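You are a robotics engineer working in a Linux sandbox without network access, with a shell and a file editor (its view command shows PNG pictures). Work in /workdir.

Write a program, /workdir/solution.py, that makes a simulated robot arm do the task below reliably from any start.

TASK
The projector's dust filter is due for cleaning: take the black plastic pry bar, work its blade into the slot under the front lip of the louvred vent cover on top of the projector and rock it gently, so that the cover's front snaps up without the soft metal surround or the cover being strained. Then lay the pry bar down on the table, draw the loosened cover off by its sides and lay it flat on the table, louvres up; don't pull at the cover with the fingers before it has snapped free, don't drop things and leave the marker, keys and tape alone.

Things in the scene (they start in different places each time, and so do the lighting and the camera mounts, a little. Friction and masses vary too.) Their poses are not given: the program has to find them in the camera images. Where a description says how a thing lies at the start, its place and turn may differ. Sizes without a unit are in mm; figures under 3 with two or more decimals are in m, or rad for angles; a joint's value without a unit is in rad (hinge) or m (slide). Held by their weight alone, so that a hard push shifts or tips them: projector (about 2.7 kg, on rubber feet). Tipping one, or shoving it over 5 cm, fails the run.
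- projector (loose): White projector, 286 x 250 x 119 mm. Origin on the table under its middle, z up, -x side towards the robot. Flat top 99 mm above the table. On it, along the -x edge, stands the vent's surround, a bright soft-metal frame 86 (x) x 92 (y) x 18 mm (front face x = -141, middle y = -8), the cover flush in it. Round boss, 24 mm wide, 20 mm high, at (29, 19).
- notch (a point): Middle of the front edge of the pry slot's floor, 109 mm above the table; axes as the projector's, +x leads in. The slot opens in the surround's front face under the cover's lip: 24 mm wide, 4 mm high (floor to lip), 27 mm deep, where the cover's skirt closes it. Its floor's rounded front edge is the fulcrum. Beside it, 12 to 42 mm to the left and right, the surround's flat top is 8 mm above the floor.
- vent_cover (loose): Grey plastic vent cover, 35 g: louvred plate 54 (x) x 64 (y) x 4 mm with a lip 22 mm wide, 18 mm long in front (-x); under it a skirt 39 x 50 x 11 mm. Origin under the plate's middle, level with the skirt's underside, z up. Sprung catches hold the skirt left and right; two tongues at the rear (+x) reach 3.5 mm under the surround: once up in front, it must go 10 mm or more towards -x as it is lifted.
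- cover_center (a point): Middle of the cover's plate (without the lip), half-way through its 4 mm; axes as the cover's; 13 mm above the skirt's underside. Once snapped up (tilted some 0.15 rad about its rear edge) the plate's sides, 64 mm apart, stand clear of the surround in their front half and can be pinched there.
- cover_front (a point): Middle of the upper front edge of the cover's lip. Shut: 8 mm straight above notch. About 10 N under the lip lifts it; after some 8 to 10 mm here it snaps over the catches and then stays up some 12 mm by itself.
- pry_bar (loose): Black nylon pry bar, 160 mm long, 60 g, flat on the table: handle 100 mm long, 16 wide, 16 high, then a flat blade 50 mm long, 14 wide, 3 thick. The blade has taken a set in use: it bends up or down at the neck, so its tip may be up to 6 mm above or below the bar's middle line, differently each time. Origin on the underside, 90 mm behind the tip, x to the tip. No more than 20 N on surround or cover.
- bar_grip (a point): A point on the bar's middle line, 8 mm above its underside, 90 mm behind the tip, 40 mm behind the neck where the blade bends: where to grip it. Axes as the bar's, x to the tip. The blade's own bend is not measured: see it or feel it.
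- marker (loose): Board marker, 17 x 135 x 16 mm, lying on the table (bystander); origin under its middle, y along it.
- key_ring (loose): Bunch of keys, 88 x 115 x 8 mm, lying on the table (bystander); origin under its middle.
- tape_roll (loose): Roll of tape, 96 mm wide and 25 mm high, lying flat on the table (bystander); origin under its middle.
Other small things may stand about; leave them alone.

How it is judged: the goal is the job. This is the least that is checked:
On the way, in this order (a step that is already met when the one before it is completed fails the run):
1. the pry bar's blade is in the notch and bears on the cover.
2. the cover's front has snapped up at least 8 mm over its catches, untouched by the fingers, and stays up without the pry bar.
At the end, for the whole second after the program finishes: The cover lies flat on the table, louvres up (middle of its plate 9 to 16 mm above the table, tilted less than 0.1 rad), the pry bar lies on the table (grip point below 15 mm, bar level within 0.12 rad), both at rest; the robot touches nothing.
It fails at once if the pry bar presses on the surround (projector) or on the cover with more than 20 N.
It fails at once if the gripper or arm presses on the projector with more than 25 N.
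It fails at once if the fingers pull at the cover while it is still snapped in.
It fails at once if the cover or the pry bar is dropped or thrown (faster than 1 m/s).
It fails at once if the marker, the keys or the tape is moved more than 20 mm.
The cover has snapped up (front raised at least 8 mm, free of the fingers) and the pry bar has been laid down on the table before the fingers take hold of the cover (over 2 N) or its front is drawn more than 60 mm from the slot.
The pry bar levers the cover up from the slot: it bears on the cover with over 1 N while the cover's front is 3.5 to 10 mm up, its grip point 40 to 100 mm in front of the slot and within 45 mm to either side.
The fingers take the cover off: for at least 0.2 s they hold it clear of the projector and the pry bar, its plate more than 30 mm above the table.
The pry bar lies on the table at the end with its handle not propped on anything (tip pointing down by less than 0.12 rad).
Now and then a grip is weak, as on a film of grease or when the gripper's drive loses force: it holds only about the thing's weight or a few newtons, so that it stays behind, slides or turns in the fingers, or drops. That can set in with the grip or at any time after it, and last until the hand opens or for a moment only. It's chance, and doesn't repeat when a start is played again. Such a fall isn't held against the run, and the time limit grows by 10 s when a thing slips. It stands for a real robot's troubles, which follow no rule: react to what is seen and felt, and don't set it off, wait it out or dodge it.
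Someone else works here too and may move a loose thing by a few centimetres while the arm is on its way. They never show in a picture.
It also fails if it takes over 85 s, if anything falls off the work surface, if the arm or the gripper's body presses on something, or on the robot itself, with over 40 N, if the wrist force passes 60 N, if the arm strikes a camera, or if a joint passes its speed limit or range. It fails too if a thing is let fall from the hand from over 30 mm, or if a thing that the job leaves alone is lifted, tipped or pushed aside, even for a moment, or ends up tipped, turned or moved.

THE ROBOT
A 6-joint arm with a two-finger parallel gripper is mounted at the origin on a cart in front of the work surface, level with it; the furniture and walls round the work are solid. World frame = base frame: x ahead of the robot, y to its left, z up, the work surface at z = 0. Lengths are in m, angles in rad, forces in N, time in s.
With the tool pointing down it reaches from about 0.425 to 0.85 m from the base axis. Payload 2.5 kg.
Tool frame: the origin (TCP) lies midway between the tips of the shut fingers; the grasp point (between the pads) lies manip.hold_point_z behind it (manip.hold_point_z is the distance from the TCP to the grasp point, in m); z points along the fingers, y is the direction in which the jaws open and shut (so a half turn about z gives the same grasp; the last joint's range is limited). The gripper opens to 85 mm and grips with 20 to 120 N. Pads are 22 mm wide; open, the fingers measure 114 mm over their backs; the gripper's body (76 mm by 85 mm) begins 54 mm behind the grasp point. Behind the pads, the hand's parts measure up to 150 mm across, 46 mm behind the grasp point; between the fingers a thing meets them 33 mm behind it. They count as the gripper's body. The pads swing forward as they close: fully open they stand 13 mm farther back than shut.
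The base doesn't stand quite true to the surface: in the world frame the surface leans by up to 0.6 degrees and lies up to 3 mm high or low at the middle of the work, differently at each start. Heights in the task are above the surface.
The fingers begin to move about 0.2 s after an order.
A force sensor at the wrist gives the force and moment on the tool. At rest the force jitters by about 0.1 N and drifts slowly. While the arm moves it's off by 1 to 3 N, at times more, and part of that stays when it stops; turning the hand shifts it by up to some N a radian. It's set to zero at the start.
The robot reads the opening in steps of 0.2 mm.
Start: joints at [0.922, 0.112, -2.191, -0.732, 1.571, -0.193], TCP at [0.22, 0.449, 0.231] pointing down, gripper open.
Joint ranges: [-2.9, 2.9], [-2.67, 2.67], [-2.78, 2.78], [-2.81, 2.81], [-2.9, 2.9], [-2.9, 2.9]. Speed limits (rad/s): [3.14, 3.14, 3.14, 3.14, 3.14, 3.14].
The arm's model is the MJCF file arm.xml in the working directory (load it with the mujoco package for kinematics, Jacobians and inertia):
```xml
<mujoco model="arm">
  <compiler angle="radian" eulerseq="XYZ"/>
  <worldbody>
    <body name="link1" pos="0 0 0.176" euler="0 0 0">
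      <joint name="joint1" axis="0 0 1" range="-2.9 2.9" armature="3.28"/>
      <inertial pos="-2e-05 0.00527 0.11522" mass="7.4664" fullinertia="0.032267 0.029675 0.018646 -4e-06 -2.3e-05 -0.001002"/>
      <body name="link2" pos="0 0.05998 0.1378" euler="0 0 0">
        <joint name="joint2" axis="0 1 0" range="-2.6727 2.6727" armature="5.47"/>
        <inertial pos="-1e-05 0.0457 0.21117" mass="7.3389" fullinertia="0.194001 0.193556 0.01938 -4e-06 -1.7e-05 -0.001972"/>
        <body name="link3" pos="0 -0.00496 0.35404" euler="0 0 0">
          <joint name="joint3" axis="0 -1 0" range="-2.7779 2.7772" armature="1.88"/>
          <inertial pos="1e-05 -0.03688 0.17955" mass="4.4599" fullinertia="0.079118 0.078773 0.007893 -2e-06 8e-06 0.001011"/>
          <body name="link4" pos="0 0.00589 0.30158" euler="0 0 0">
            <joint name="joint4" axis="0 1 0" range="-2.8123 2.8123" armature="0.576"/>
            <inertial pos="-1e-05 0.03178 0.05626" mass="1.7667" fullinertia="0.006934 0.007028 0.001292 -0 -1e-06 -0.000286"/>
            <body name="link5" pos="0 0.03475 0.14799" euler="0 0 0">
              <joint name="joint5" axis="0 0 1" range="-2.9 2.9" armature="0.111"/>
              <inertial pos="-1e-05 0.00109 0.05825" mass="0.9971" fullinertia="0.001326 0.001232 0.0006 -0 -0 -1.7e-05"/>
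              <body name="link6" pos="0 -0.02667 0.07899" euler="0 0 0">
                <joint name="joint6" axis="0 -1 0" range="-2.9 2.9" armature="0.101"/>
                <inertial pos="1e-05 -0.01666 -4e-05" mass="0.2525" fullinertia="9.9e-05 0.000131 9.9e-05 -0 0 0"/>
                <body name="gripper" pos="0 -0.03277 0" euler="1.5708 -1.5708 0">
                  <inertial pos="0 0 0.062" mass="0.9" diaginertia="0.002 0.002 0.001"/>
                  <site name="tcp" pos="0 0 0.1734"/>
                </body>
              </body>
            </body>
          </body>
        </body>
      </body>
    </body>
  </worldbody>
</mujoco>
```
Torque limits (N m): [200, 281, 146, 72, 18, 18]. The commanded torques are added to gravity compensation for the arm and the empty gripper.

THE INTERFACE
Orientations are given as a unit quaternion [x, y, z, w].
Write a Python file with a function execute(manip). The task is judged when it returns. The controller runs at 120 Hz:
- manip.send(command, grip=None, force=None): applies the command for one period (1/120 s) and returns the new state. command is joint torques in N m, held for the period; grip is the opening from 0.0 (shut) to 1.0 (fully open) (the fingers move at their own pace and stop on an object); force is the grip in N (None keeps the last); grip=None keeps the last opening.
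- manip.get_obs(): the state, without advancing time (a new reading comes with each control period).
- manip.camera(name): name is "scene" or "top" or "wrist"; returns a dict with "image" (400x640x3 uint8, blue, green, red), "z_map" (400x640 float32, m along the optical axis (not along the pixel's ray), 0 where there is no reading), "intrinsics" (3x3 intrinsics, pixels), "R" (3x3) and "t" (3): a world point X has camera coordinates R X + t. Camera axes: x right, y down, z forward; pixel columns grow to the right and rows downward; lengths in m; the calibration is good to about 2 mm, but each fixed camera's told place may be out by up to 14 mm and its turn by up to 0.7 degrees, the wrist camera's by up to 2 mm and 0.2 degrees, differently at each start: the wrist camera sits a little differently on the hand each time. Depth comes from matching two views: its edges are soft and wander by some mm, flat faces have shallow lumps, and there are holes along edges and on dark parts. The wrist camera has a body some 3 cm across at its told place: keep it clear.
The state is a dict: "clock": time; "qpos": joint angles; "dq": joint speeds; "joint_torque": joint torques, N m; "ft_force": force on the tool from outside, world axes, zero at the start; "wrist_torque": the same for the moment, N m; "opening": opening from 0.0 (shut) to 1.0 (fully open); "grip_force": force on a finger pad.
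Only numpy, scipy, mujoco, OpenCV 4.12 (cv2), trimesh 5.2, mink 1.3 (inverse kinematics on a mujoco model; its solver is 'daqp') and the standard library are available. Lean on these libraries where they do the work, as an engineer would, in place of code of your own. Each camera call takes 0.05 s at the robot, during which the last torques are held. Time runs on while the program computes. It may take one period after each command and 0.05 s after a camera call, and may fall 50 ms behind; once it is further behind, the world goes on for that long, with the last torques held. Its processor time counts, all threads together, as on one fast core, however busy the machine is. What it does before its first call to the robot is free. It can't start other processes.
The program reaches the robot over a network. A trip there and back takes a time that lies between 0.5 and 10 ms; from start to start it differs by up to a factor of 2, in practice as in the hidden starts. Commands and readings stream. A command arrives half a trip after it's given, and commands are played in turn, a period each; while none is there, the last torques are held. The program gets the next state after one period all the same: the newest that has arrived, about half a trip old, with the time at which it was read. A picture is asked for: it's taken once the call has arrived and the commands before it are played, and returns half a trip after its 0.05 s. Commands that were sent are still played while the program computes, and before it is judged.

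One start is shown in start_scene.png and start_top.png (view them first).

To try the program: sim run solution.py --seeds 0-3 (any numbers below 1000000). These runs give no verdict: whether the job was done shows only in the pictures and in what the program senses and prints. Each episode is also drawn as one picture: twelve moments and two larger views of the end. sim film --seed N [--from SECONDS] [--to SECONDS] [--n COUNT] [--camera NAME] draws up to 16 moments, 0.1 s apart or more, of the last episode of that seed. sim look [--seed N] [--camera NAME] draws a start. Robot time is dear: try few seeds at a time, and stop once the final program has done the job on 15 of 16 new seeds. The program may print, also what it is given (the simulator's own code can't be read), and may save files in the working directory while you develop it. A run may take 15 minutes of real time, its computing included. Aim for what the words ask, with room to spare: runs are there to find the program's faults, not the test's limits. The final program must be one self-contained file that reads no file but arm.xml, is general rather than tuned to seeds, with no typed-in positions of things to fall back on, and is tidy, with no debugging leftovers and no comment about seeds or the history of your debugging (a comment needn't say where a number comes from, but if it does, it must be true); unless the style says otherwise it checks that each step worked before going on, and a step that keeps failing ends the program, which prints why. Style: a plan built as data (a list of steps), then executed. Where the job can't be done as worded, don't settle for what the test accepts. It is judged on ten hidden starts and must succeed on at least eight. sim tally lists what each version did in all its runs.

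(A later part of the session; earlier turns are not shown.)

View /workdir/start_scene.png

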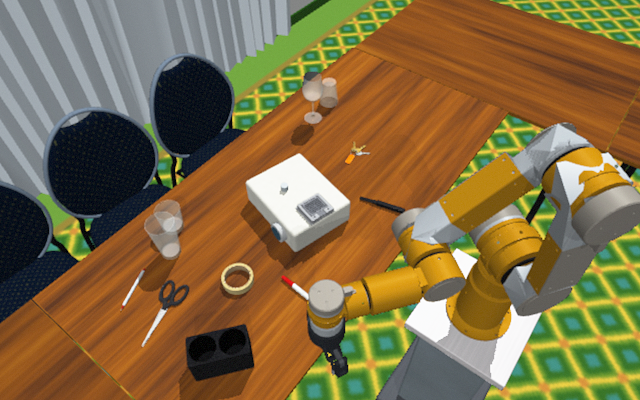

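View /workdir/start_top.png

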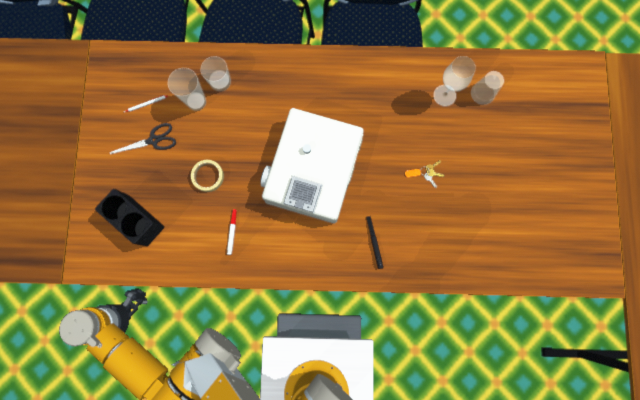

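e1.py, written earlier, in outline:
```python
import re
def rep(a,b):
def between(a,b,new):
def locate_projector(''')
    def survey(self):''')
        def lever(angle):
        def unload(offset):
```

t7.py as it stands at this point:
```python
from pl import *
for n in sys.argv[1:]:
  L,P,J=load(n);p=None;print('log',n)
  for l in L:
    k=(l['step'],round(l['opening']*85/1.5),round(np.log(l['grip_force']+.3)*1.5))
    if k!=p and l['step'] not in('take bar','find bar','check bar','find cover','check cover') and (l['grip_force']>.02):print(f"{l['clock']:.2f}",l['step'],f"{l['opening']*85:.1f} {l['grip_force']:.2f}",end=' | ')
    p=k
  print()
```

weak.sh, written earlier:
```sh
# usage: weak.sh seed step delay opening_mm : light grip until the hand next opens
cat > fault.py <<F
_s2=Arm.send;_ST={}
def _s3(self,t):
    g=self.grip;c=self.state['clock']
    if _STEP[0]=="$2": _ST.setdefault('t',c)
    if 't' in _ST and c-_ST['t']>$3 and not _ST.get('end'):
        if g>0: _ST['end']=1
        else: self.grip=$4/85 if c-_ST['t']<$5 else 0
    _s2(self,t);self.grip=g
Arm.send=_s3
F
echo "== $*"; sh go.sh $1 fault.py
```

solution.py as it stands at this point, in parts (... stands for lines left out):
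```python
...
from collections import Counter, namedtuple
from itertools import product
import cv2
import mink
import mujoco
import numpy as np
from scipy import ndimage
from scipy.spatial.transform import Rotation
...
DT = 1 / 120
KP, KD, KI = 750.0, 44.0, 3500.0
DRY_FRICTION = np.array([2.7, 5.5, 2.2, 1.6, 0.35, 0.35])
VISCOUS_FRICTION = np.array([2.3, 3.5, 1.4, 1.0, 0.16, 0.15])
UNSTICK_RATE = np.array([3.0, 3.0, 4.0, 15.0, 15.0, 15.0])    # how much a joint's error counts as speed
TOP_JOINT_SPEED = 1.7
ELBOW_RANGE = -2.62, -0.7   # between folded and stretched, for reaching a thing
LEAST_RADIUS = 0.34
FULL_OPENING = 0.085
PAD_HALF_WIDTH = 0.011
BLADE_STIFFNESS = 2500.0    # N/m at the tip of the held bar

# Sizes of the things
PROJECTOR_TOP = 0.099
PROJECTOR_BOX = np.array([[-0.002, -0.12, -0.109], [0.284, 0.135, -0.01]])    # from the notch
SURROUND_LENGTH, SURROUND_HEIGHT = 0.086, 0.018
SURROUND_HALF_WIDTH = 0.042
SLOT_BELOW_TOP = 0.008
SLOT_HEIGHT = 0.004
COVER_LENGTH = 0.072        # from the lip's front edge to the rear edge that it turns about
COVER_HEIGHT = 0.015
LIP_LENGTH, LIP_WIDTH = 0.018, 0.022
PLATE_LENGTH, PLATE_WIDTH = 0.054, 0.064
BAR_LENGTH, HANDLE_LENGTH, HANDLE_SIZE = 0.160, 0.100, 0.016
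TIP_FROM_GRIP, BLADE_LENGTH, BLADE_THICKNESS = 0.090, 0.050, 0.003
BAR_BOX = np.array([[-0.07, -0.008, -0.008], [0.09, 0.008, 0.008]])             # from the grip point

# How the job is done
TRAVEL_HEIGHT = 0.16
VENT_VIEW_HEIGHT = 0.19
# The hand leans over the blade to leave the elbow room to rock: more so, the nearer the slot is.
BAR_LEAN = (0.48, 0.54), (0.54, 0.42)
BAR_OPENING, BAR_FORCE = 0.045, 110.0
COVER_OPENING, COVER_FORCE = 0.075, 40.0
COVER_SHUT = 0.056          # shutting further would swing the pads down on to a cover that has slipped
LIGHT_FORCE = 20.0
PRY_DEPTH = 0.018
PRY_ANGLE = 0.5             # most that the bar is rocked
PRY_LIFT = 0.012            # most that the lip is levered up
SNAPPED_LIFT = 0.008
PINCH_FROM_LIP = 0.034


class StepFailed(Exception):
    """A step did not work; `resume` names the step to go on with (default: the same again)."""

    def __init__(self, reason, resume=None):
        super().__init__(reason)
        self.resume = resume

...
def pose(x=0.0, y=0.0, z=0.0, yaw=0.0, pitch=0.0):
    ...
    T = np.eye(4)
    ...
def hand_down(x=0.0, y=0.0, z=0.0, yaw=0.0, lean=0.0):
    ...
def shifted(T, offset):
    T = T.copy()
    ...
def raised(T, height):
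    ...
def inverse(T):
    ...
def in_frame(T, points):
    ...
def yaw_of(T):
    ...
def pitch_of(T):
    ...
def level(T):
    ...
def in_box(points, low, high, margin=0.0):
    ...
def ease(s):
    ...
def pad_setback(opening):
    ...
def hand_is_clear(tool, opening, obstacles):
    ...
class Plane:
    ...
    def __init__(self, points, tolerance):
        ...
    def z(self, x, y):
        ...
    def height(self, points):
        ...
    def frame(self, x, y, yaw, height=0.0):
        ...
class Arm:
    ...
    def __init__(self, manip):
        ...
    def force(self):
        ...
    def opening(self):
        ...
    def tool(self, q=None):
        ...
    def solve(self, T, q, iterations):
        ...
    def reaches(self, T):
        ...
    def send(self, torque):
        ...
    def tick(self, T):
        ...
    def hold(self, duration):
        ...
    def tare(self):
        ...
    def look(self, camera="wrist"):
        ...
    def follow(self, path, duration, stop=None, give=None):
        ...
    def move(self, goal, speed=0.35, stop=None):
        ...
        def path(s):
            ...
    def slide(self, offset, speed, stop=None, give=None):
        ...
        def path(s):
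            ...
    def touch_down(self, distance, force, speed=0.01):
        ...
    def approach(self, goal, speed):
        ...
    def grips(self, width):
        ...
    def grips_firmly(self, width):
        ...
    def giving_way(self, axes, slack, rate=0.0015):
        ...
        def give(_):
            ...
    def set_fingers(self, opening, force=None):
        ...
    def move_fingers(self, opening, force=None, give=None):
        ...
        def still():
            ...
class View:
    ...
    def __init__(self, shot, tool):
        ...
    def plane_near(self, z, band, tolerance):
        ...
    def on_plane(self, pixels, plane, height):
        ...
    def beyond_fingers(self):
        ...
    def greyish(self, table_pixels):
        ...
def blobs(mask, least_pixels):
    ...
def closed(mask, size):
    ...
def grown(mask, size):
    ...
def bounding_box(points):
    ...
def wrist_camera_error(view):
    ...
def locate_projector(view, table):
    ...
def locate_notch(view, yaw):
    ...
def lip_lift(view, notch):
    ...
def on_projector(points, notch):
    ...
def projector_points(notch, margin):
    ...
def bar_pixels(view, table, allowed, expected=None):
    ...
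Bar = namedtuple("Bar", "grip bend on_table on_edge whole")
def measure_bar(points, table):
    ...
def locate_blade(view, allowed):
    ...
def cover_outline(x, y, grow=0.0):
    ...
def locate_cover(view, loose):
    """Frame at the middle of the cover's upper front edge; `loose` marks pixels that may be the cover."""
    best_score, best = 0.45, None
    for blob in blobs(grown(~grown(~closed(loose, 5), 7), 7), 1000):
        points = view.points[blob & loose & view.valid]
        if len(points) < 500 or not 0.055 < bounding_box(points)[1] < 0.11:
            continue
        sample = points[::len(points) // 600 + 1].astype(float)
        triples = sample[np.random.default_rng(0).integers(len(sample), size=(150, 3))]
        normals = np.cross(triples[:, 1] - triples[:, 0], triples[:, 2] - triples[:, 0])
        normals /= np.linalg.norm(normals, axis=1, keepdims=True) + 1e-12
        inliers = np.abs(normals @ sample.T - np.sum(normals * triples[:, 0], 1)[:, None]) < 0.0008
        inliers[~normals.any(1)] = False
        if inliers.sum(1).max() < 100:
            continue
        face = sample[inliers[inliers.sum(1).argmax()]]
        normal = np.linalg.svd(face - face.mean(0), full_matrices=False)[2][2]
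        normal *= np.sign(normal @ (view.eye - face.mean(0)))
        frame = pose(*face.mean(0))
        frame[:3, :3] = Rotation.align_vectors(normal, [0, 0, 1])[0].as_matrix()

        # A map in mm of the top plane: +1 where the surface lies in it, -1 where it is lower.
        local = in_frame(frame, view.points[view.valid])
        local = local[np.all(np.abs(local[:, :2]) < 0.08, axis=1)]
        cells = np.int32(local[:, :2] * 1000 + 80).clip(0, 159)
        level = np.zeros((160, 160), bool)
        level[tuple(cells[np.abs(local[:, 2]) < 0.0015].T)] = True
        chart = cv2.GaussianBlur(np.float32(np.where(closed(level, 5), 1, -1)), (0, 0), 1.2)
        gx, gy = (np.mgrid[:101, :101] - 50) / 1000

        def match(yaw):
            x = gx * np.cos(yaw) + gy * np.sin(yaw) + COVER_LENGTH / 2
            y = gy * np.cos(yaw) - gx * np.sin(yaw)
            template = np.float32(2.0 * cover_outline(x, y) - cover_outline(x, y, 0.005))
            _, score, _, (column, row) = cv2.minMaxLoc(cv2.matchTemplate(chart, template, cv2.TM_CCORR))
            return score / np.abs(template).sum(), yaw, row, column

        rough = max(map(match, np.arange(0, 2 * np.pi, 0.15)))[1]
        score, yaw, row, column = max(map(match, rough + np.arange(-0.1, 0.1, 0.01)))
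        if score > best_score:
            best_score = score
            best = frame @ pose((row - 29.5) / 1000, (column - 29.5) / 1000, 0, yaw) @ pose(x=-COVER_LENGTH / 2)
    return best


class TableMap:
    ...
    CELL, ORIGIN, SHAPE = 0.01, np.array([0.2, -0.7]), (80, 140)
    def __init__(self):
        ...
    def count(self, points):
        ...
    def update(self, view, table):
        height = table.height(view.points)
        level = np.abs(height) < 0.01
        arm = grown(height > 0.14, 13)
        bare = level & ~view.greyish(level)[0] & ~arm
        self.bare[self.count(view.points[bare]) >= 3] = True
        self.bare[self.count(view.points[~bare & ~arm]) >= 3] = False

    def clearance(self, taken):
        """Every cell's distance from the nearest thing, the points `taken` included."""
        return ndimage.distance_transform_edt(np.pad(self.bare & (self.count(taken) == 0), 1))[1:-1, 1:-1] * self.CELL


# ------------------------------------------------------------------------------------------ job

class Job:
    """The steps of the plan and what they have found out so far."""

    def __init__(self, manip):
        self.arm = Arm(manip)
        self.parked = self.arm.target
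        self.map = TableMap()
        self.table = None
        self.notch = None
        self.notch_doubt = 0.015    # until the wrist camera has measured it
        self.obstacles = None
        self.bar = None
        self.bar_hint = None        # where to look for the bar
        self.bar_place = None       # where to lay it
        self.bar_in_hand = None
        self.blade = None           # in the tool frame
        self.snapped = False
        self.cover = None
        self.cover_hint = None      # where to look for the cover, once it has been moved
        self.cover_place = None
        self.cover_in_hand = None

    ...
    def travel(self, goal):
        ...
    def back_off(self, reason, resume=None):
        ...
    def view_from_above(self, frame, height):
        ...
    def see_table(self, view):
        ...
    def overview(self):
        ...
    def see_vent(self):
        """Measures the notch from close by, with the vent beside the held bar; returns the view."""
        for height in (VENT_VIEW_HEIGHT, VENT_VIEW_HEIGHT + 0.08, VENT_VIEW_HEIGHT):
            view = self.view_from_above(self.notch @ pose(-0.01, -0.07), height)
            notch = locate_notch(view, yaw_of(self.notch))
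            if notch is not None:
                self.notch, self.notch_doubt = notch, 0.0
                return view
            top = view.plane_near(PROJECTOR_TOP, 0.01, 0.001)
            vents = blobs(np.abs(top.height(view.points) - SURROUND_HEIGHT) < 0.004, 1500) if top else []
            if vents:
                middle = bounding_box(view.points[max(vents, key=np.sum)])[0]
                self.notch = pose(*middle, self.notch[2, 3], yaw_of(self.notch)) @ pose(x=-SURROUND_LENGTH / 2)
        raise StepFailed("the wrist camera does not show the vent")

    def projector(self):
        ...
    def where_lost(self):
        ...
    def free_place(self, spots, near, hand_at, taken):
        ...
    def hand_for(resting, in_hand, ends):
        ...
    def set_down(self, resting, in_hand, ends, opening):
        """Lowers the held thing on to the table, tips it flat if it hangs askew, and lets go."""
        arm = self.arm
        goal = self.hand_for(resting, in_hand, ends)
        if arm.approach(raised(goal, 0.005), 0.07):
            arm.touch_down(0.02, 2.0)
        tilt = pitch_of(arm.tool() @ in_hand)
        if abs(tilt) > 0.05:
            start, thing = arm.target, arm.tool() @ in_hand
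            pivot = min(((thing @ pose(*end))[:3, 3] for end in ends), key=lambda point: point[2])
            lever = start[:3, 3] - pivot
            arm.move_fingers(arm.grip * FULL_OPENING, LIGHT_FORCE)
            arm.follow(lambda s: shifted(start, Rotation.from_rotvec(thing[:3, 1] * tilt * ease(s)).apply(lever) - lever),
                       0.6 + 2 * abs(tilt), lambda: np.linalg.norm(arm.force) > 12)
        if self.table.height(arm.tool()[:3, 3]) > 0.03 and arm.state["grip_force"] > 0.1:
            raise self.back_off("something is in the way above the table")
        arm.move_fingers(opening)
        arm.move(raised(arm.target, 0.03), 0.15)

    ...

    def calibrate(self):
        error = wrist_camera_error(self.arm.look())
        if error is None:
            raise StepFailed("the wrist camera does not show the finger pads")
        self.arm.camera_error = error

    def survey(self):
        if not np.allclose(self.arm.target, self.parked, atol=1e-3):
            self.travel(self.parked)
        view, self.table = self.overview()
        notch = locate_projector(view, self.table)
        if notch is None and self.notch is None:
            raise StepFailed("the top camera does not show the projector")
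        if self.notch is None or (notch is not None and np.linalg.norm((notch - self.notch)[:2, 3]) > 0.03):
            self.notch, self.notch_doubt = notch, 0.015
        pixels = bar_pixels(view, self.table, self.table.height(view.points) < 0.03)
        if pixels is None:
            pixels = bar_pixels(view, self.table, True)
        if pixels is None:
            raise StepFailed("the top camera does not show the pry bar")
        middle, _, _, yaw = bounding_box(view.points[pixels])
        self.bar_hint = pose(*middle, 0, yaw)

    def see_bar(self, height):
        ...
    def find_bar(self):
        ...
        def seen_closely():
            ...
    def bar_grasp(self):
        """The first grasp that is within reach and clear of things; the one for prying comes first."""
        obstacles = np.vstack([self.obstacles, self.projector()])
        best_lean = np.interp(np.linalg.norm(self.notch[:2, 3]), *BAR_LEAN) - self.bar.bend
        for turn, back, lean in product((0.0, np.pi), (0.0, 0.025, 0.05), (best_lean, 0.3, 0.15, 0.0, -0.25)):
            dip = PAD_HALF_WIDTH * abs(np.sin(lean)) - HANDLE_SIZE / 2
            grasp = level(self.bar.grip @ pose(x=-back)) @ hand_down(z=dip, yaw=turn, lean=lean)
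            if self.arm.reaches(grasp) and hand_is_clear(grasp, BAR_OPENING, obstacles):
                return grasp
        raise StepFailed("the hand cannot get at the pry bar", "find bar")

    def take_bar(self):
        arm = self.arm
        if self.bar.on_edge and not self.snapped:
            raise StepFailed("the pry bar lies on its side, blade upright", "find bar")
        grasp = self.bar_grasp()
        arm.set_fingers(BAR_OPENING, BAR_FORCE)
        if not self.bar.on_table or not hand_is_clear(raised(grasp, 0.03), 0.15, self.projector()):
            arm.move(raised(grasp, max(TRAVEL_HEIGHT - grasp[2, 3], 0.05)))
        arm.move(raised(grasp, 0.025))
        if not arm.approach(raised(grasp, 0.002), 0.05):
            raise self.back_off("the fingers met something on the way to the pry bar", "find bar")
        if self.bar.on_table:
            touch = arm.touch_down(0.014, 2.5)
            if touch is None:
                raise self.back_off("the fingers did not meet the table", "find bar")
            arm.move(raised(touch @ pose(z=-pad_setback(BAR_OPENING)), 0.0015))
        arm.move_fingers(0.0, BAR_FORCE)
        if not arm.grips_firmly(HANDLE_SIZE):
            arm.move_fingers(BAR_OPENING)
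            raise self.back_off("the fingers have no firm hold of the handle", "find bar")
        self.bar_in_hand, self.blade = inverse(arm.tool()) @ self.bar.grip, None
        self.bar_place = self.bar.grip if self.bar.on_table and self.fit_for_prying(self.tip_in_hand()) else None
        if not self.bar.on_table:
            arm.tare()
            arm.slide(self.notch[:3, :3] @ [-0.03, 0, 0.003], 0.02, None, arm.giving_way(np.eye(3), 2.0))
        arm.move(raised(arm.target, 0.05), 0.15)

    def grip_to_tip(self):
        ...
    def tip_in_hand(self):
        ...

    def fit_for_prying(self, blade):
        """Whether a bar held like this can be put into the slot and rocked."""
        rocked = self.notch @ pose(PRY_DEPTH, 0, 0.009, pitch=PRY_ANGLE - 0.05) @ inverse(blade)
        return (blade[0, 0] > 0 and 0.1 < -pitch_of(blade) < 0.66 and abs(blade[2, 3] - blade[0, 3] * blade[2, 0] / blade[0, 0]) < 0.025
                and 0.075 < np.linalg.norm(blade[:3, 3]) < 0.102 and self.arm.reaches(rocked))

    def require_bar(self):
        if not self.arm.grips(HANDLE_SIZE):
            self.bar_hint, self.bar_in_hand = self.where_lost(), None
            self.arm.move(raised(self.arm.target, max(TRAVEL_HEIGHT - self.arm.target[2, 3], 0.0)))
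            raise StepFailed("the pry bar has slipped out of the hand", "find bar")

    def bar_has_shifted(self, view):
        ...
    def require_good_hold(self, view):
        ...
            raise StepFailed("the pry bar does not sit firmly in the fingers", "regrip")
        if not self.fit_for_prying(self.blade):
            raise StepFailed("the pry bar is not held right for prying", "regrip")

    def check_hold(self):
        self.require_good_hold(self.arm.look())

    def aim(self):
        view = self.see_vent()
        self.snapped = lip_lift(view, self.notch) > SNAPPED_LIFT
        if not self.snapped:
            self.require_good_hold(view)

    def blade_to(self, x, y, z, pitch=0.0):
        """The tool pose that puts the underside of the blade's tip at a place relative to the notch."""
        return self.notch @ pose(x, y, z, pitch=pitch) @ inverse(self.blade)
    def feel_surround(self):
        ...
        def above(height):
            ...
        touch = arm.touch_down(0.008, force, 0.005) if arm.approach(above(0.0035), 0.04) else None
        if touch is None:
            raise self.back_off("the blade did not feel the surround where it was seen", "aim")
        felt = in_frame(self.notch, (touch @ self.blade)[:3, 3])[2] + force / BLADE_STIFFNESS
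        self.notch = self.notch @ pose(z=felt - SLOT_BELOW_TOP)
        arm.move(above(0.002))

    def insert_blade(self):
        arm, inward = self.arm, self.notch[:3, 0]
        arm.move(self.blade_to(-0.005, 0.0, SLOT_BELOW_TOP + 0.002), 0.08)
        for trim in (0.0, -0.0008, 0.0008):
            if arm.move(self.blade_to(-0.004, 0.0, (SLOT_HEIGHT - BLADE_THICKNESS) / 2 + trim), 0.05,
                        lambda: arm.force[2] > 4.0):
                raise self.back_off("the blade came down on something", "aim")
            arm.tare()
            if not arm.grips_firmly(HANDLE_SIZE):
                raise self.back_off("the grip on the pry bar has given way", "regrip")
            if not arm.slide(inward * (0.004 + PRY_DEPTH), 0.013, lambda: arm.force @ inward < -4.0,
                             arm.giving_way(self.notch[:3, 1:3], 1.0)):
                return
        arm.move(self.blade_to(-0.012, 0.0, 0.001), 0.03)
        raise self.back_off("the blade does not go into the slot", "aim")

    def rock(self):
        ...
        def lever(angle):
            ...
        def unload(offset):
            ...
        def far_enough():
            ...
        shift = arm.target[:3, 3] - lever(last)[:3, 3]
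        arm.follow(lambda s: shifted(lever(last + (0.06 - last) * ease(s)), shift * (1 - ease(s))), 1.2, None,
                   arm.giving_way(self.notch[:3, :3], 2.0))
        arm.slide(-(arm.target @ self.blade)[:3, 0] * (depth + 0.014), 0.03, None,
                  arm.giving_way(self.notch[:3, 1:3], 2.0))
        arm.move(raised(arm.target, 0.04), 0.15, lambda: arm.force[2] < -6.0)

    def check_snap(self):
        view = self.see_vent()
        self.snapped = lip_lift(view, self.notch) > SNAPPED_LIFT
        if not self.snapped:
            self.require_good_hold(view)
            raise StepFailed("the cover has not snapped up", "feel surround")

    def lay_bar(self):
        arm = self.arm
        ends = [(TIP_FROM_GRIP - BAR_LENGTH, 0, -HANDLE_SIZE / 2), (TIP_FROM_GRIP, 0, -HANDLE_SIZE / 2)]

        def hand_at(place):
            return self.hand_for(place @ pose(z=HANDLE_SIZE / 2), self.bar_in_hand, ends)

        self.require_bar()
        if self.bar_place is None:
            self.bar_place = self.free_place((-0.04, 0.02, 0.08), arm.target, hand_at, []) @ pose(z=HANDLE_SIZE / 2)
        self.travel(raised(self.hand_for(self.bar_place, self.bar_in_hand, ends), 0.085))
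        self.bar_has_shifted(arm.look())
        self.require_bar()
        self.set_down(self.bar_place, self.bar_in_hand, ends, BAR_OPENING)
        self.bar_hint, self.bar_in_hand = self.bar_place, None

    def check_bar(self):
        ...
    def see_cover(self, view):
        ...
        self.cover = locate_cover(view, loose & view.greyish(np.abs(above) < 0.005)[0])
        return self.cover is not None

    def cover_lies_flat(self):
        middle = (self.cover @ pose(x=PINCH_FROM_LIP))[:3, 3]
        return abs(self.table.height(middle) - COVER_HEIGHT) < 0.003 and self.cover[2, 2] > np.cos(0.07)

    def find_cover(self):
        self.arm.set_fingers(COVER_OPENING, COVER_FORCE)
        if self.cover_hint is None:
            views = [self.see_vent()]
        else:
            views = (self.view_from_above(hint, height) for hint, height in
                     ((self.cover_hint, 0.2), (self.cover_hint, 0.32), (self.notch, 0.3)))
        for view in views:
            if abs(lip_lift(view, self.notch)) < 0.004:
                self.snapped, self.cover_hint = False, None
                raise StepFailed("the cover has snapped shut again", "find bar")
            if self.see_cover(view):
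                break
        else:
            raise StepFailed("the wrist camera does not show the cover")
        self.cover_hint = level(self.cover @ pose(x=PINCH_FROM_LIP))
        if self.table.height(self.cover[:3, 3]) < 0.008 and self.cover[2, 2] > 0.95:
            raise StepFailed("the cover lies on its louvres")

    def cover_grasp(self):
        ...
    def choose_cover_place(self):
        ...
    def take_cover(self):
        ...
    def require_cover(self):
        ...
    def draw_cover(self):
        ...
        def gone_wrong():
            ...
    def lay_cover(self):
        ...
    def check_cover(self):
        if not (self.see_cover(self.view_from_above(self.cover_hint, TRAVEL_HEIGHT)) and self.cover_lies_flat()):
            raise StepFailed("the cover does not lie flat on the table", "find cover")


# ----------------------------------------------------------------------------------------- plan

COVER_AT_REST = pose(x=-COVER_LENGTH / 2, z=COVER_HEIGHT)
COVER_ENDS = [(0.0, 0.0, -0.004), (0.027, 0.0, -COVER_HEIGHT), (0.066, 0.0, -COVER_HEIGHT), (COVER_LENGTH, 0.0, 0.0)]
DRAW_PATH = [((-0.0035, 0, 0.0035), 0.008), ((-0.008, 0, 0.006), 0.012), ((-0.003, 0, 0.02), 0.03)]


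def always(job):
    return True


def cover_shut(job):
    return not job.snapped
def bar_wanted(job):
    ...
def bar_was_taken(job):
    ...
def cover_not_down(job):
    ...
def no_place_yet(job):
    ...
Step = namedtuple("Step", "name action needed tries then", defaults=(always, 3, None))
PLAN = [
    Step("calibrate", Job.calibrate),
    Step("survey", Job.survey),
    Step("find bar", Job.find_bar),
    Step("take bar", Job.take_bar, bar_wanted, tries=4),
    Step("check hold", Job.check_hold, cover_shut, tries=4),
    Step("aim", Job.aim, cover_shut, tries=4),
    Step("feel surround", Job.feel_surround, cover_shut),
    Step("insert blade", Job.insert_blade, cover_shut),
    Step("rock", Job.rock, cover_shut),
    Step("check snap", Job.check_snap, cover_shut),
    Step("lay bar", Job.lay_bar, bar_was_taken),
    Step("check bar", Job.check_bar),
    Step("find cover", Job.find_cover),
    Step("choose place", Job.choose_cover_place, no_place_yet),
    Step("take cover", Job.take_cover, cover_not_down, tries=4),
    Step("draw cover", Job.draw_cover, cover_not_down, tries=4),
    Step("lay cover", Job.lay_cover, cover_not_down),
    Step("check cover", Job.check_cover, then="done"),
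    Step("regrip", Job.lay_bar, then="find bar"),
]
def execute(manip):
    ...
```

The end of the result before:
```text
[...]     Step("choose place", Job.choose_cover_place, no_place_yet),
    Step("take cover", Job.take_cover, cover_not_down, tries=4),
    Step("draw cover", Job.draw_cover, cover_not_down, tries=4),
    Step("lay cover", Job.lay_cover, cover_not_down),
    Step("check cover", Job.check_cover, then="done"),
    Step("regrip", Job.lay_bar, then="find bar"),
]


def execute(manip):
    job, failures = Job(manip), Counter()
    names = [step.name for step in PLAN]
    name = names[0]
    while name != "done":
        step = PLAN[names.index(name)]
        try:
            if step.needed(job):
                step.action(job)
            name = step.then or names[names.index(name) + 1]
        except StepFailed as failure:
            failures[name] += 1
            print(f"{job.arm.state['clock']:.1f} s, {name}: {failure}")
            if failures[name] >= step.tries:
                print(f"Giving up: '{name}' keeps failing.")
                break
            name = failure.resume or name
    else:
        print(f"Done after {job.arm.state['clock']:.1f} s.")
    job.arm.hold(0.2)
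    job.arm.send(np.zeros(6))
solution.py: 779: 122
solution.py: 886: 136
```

```bash
cd /workdir; cat > e12.py <<'E'
import e1
from e1 import rep,between
rep('''    def check_snap(self):
        view = self.see_vent()
''','''    def check_snap(self):
        """Sees whether the cover's front stays up now that the blade is out of the slot."""
        view = self.view_from_above(self.notch @ BESIDE_VENT, VENT_VIEW_HEIGHT)
''')
rep("self.notch @ pose(-0.01, -0.07), height","self.notch @ BESIDE_VENT, height")
rep("    def aim(self):\n",'    def aim(self):\n        """Measures the slot and the held blade in one picture."""\n        self.require_bar()\n')
between("COVER_AT_REST = pose","def always","")
rep("# ------------------------------------------------------------------------------------------ job\n",'''# ------------------------------------------------------------------------------------------ job

BESIDE_VENT = pose(-0.01, -0.07)                                # from here the held bar does not hide the vent
COVER_AT_REST = pose(x=-COVER_LENGTH / 2, z=COVER_HEIGHT)       # its front edge, from the place under its middle

''')
rep("PINCH_FROM_LIP = 0.034\n","""PINCH_FROM_LIP = 0.034
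DRAW_PATH = [((-0.0035, 0, 0.0035), 0.008), ((-0.008, 0, 0.006), 0.012), ((-0.003, 0, 0.02), 0.03)]   # legs, speeds
TOP_CAMERA_DOUBT = 0.015    # extra room round the projector until the wrist camera has measured it
""")
rep("\n# How the job is done",'''# The corners on which a thing may come down: the bar's from its grip point, the cover's from its front edge
BAR_ENDS = [(BAR_BOX[0, 0], 0.0, -HANDLE_SIZE / 2), (TIP_FROM_GRIP, 0.0, -HANDLE_SIZE / 2)]
COVER_ENDS = [(0.0, 0.0, -0.004), (0.027, 0.0, -COVER_HEIGHT), (0.066, 0.0, -COVER_HEIGHT), (COVER_LENGTH, 0.0, 0.0)]

# How the job is done''')
rep("        ends = [(TIP_FROM_GRIP - BAR_LENGTH, 0, -HANDLE_SIZE / 2), (TIP_FROM_GRIP, 0, -HANDLE_SIZE / 2)]\n","")
e1.s=e1.s.replace("self.bar_in_hand, ends","self.bar_in_hand, BAR_ENDS")
rep("self.notch_doubt = 0.015    # until the wrist camera has measured it","self.notch_doubt = TOP_CAMERA_DOUBT")
rep("notch, 0.015\n","notch, TOP_CAMERA_DOUBT\n")
rep("BAR_LEAN = (0.48, 0.54), (0.54, 0.42)\n","SLOT_DISTANCES, BAR_LEANS = (0.48, 0.54), (0.54, 0.42)\n")
rep("*BAR_LEAN)","SLOT_DISTANCES, BAR_LEANS)")
rep("SURROUND_HALF_WIDTH = 0.042","SURROUND_HALF_WIDTH = 0.042     # of its flat top")
rep("        level = np.zeros((160, 160), bool)\n        level[","        flush = np.zeros((160, 160), bool)\n        flush[")
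rep("closed(level, 5)","closed(flush, 5)")
rep("        level = np.abs(height) < 0.01\n","        low = np.abs(height) < 0.01\n")
rep("level & ~view.greyish(level)","low & ~view.greyish(low)")
rep('''            arm.move_fingers(arm.grip * FULL_OPENING, LIGHT_FORCE)
            arm.follow(lambda s: shifted(start, Rotation.from_rotvec(thing[:3, 1] * tilt * ease(s)).apply(lever) - lever),
''','''            turn = thing[:3, 1] * tilt
            arm.move_fingers(arm.grip * FULL_OPENING, LIGHT_FORCE)
            arm.follow(lambda s: shifted(start, Rotation.from_rotvec(turn * ease(s)).apply(lever) - lever),
''')
between("        return (blade[0, 0] > 0 and","\n    def require_bar",'''        along, _, across = in_frame(blade, np.zeros(3))
        return (blade[0, 0] > 0 and 0.1 < -pitch_of(blade) < 0.66 and 0.075 < -along < 0.102
                and abs(across) < 0.025 and self.arm.reaches(rocked))
''')
rep('''        if not self.bar.on_table or not hand_is_clear(raised(grasp, 0.03), 0.15, self.projector()):
''','''        close_to_projector = not hand_is_clear(raised(grasp, 0.03), 0.15, self.projector())
        if close_to_projector or not self.bar.on_table:
''')
rep("    def take_bar(self):\n",'    def take_bar(self):\n        """Feels for the table, so that the pads take as much of the handle as they can, and lifts the bar."""\n')
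rep("    def insert_blade(self):\n",'    def insert_blade(self):\n        """Slides the level blade into the slot; tries a little lower and higher if it meets an edge."""\n')
rep("    def lay_bar(self):\n",'    def lay_bar(self):\n        """Lays the bar back where it lay, or on a free place if it was awkward to take there."""\n')
rep("    def find_cover(self):\n",'    def find_cover(self):\n        """Looks for the loosened cover: in the vent at first, later where it was last held."""\n')
rep("    def survey(self):\n",'    def survey(self):\n        """Finds the projector and the bar roughly with the top camera, the arm out of its way."""\n')
open('solution.py','w').write(e1.s)
E
python e12.py; sed -i 's/if g>0: _ST/if g>0.75 or 0<g<0.6: _ST/; s/else 0$/else g/' weak.sh; sh weak.sh 18 rock 0.3 16.3 3.5; sh weak.sh 19 "lay cover" 0 64.05 30; python t7.py 29
```

```text
== 18 rock 0.3 16.3 3.5
seed 18: ran (75.72 s, 0.67 s of it while the program computed)
  peaks (forces smoothed over 0.04 s; joint_speed as a share of its limit): {'wrist_N': 4.33, 'joint_speed': 0.55}; upsets: ['pry_bar was moved 35 mm at 2.3 s']
  printed:
    7.5 s, check hold: the pry bar does not sit firmly in the fingers
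    9.1 s, regrip: the pry bar has slipped out of the hand
     lift 0.0 [0.5175 0.0313 0.1118]; lift 1.0 [0.5175 0.0313 0.1116];29.5 s, check snap: the pry bar has slipped out of the hand
     lift 0.0 [0.5175 0.0312 0.1118]; lift 14.4 [0.5175 0.0312 0.111 ]; lift 13.7 [0.5177 0.0314 0.1117];Done after 73.7 s.
    log 28 calibrate@0.0 survey@0.2 find bar@0.5 take bar@3.0 check hold@7.3 regrip@7.5 find bar@9.1 take bar@11.3 check hold@15.6 aim@15.8 feel surround@18.4 insert blade@21.5 rock@24.4 check snap@28.2 find bar@29.5 take bar@31.5 check hold@36.8 aim@37.0 feel surround@38.1 insert blade@41.3 rock@44.3 check snap@50.6 lay bar@51.7 check bar@57.3 find cover@58.6 choose place@60.0 take cover@60.4 draw cover@64.6 lay cover@67.2 check cover@72.3
    maxF take bar:6.1 regrip:1.6 feel surround:3.9 insert blade:1.3 rock:2.7 lay bar:4.6 take cover:4.2 draw cover:2.1 lay cover:4.1 q3 -2.53
seed 18 drawn, picture: /workdir/pics/film_72_18.png
1 run
== 19 lay cover 0 64.05 30
seed 19: ran (74.85 s, 1.4 s of it while the program computed)
  peaks (forces smoothed over 0.04 s; joint_speed as a share of its limit): {'wrist_N': 6.09, 'joint_speed': 0.55}
  printed:
    7.6 s, check hold: the pry bar does not sit firmly in the fingers
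     lift 0.1 [ 0.5773 -0.0019  0.1091]; lift 13.7 [ 0.5773 -0.0019  0.1091]; lift 13.7 [ 0.577  -0.0017  0.1092];49.8 s, draw cover: the cover is caught or has slipped
     lift 12.2 [ 0.577  -0.0017  0.1092];56.1 s, draw cover: the cover is caught or has slipped
     lift 11.0 [ 0.577  -0.0017  0.1092];69.9 s, check cover: the cover does not lie flat on the table
     lift -8.9 [ 0.577  -0.0017  0.1092];70.9 s, find cover: the cover lies on its louvres
     lift -8.9 [ 0.577  -0.0017  0.1092];72.0 s, find cover: the cover lies on its louvres
     lift -8.9 [ 0.577  -0.0017  0.1092];72.7 s, find cover: the cover lies on its louvres
    Giving up: 'find cover' keeps failing.
    log 29 calibrate@0.0 survey@0.2 find bar@0.5 take bar@3.3 check hold@7.4 regrip@7.6 find bar@12.1 take bar@13.1 check hold@17.3 aim@17.5 feel surround@19.8 insert blade@22.9 rock@25.8 check snap@32.3 lay bar@33.4 check bar@39.2 find cover@40.2 choose place@42.3 take cover@42.7 draw cover@46.8 find cover@49.8 take cover@50.5 draw cover@53.9 find cover@56.1 take cover@56.8 draw cover@60.1 lay cover@62.6 check cover@68.6 find cover@69.9 find cover@70.9 find cover@72.0
    maxF take bar:6.3 regrip:3.4 feel surround:2.4 insert blade:1.4 rock:3.0 lay bar:5.0 take cover:4.4 draw cover:6.3 lay cover:3.1 q3 -2.49
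seed 19 drawn, picture: /workdir/pics/film_73_19.png
1 run
log 29
7.44 check hold 15.7 10.78 | 7.71 regrip 15.7 10.78 | 11.23 regrip 16.2 0.79 | 11.25 regrip 18.0 0.46 | 11.26 regrip 19.2 0.32 | 11.27 regrip 20.3 0.20 | 17.27 check hold 12.7 110.30 | 17.53 aim 12.7 110.29 | 19.86 feel surround 12.7 110.01 | 22.88 insert blade 12.7 109.96 | 25.81 rock 12.7 110.03 | 32.29 check snap 12.7 110.21 | 33.44 lay bar 12.7 110.01 | 38.33 lay bar 13.4 89.81 | 38.33 lay bar 14.3 61.11 | 38.34 lay bar 15.2 29.09 | 38.35 lay bar 16.2 0.41 | 46.01 take cover 75.0 0.32 | 46.02 take cover 75.0 0.90 | 46.02 take cover 75.0 1.10 | 46.10 take cover 75.0 1.07 | 46.12 take cover 75.0 0.22 | 46.67 take cover 63.5 3.00 | 46.68 take cover 62.3 35.24 | 46.69 take cover 62.1 43.94 | 46.82 draw cover 62.1 43.09 | 46.90 draw cover 62.3 37.08 | 46.92 draw cover 63.0 16.03 | 46.94 draw cover 63.3 8.75 | 46.96 draw cover 63.5 3.77 | 46.99 draw cover 63.7 1.50 | 47.00 draw cover 63.7 0.97 | 48.28 draw cover 62.8 0.39 | 48.29 draw cover 62.3 0.55 | 48.30 draw cover 61.7 1.05 | 48.31 draw cover 61.0 1.54 | 48.32 draw cover 60.5 1.59 | 48.34 draw cover 60.5 0.94 | 48.41 draw cover 60.5 1.12 | 48.43 draw cover 60.5 1.09 | 48.64 draw cover 58.9 2.86 | 48.65 draw cover 57.7 3.39 | 48.67 draw cover 56.3 2.23 | 48.68 draw cover 56.1 3.53 | 48.86 draw cover 56.6 2.35 | 48.88 draw cover 58.4 0.48 | 48.88 draw cover 59.6 0.11 | 53.09 take cover 75.0 0.16 | 53.10 take cover 75.0 0.72 | 53.11 take cover 75.0 1.16 | 53.17 take cover 75.0 0.90 | 53.20 take cover 75.0 0.26 | 53.21 take cover 75.0 0.05 | 53.75 take cover 63.5 2.24 | 53.76 take cover 62.3 33.36 | 53.77 take cover 61.9 44.27 | 53.89 draw cover 61.9 43.21 | 53.98 draw cover 62.1 37.22 | 53.98 draw cover 62.6 24.71 | 53.99 draw cover 63.0 16.06 | 54.02 draw cover 63.3 8.70 | 54.03 draw cover 63.5 4.75 | 54.51 draw cover 63.5 2.37 | 54.58 draw cover 63.5 2.61 | 54.92 draw cover 62.6 1.60 | 54.92 draw cover 61.4 1.55 | 54.93 draw cover 60.3 0.45 | 54.94 draw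 cover 59.1 0.18 | 54.95 draw cover 57.7 0.09 | 54.98 draw cover 56.3 0.23 | 54.98 draw cover 56.1 0.21 | 55.17 draw cover 58.4 0.08 | 55.18 draw cover 59.6 0.03 | 55.21 draw cover 63.0 0.08 | 59.28 take cover 75.0 0.48 | 59.30 take cover 75.0 1.21 | 59.36 take cover 75.0 0.84 | 59.38 take cover 75.0 0.41 | 59.93 take cover 64.7 0.62 | 59.94 take cover 63.5 3.76 | 59.95 take cover 62.3 32.14 | 59.96 take cover 61.9 44.30 | 60.08 draw cover 61.9 43.43 | 62.66 lay cover 61.7 43.84 | 62.87 lay cover 62.3 29.45 | 62.88 lay cover 63.0 12.49 | 62.88 lay cover 63.5 5.18 | 62.89 lay cover 63.7 1.55 | 62.90 lay cover 64.0 0.33 | 67.49 lay cover 64.0 0.18 | 67.51 lay cover 64.0 0.56 | 67.54 lay cover 64.0 1.21 | 67.76 lay cover 64.7 0.72 | 67.77 lay cover 65.3 0.19 | 67.82 lay cover 72.0 0.07 | 67.83 lay cover 73.2 0.02 |
```

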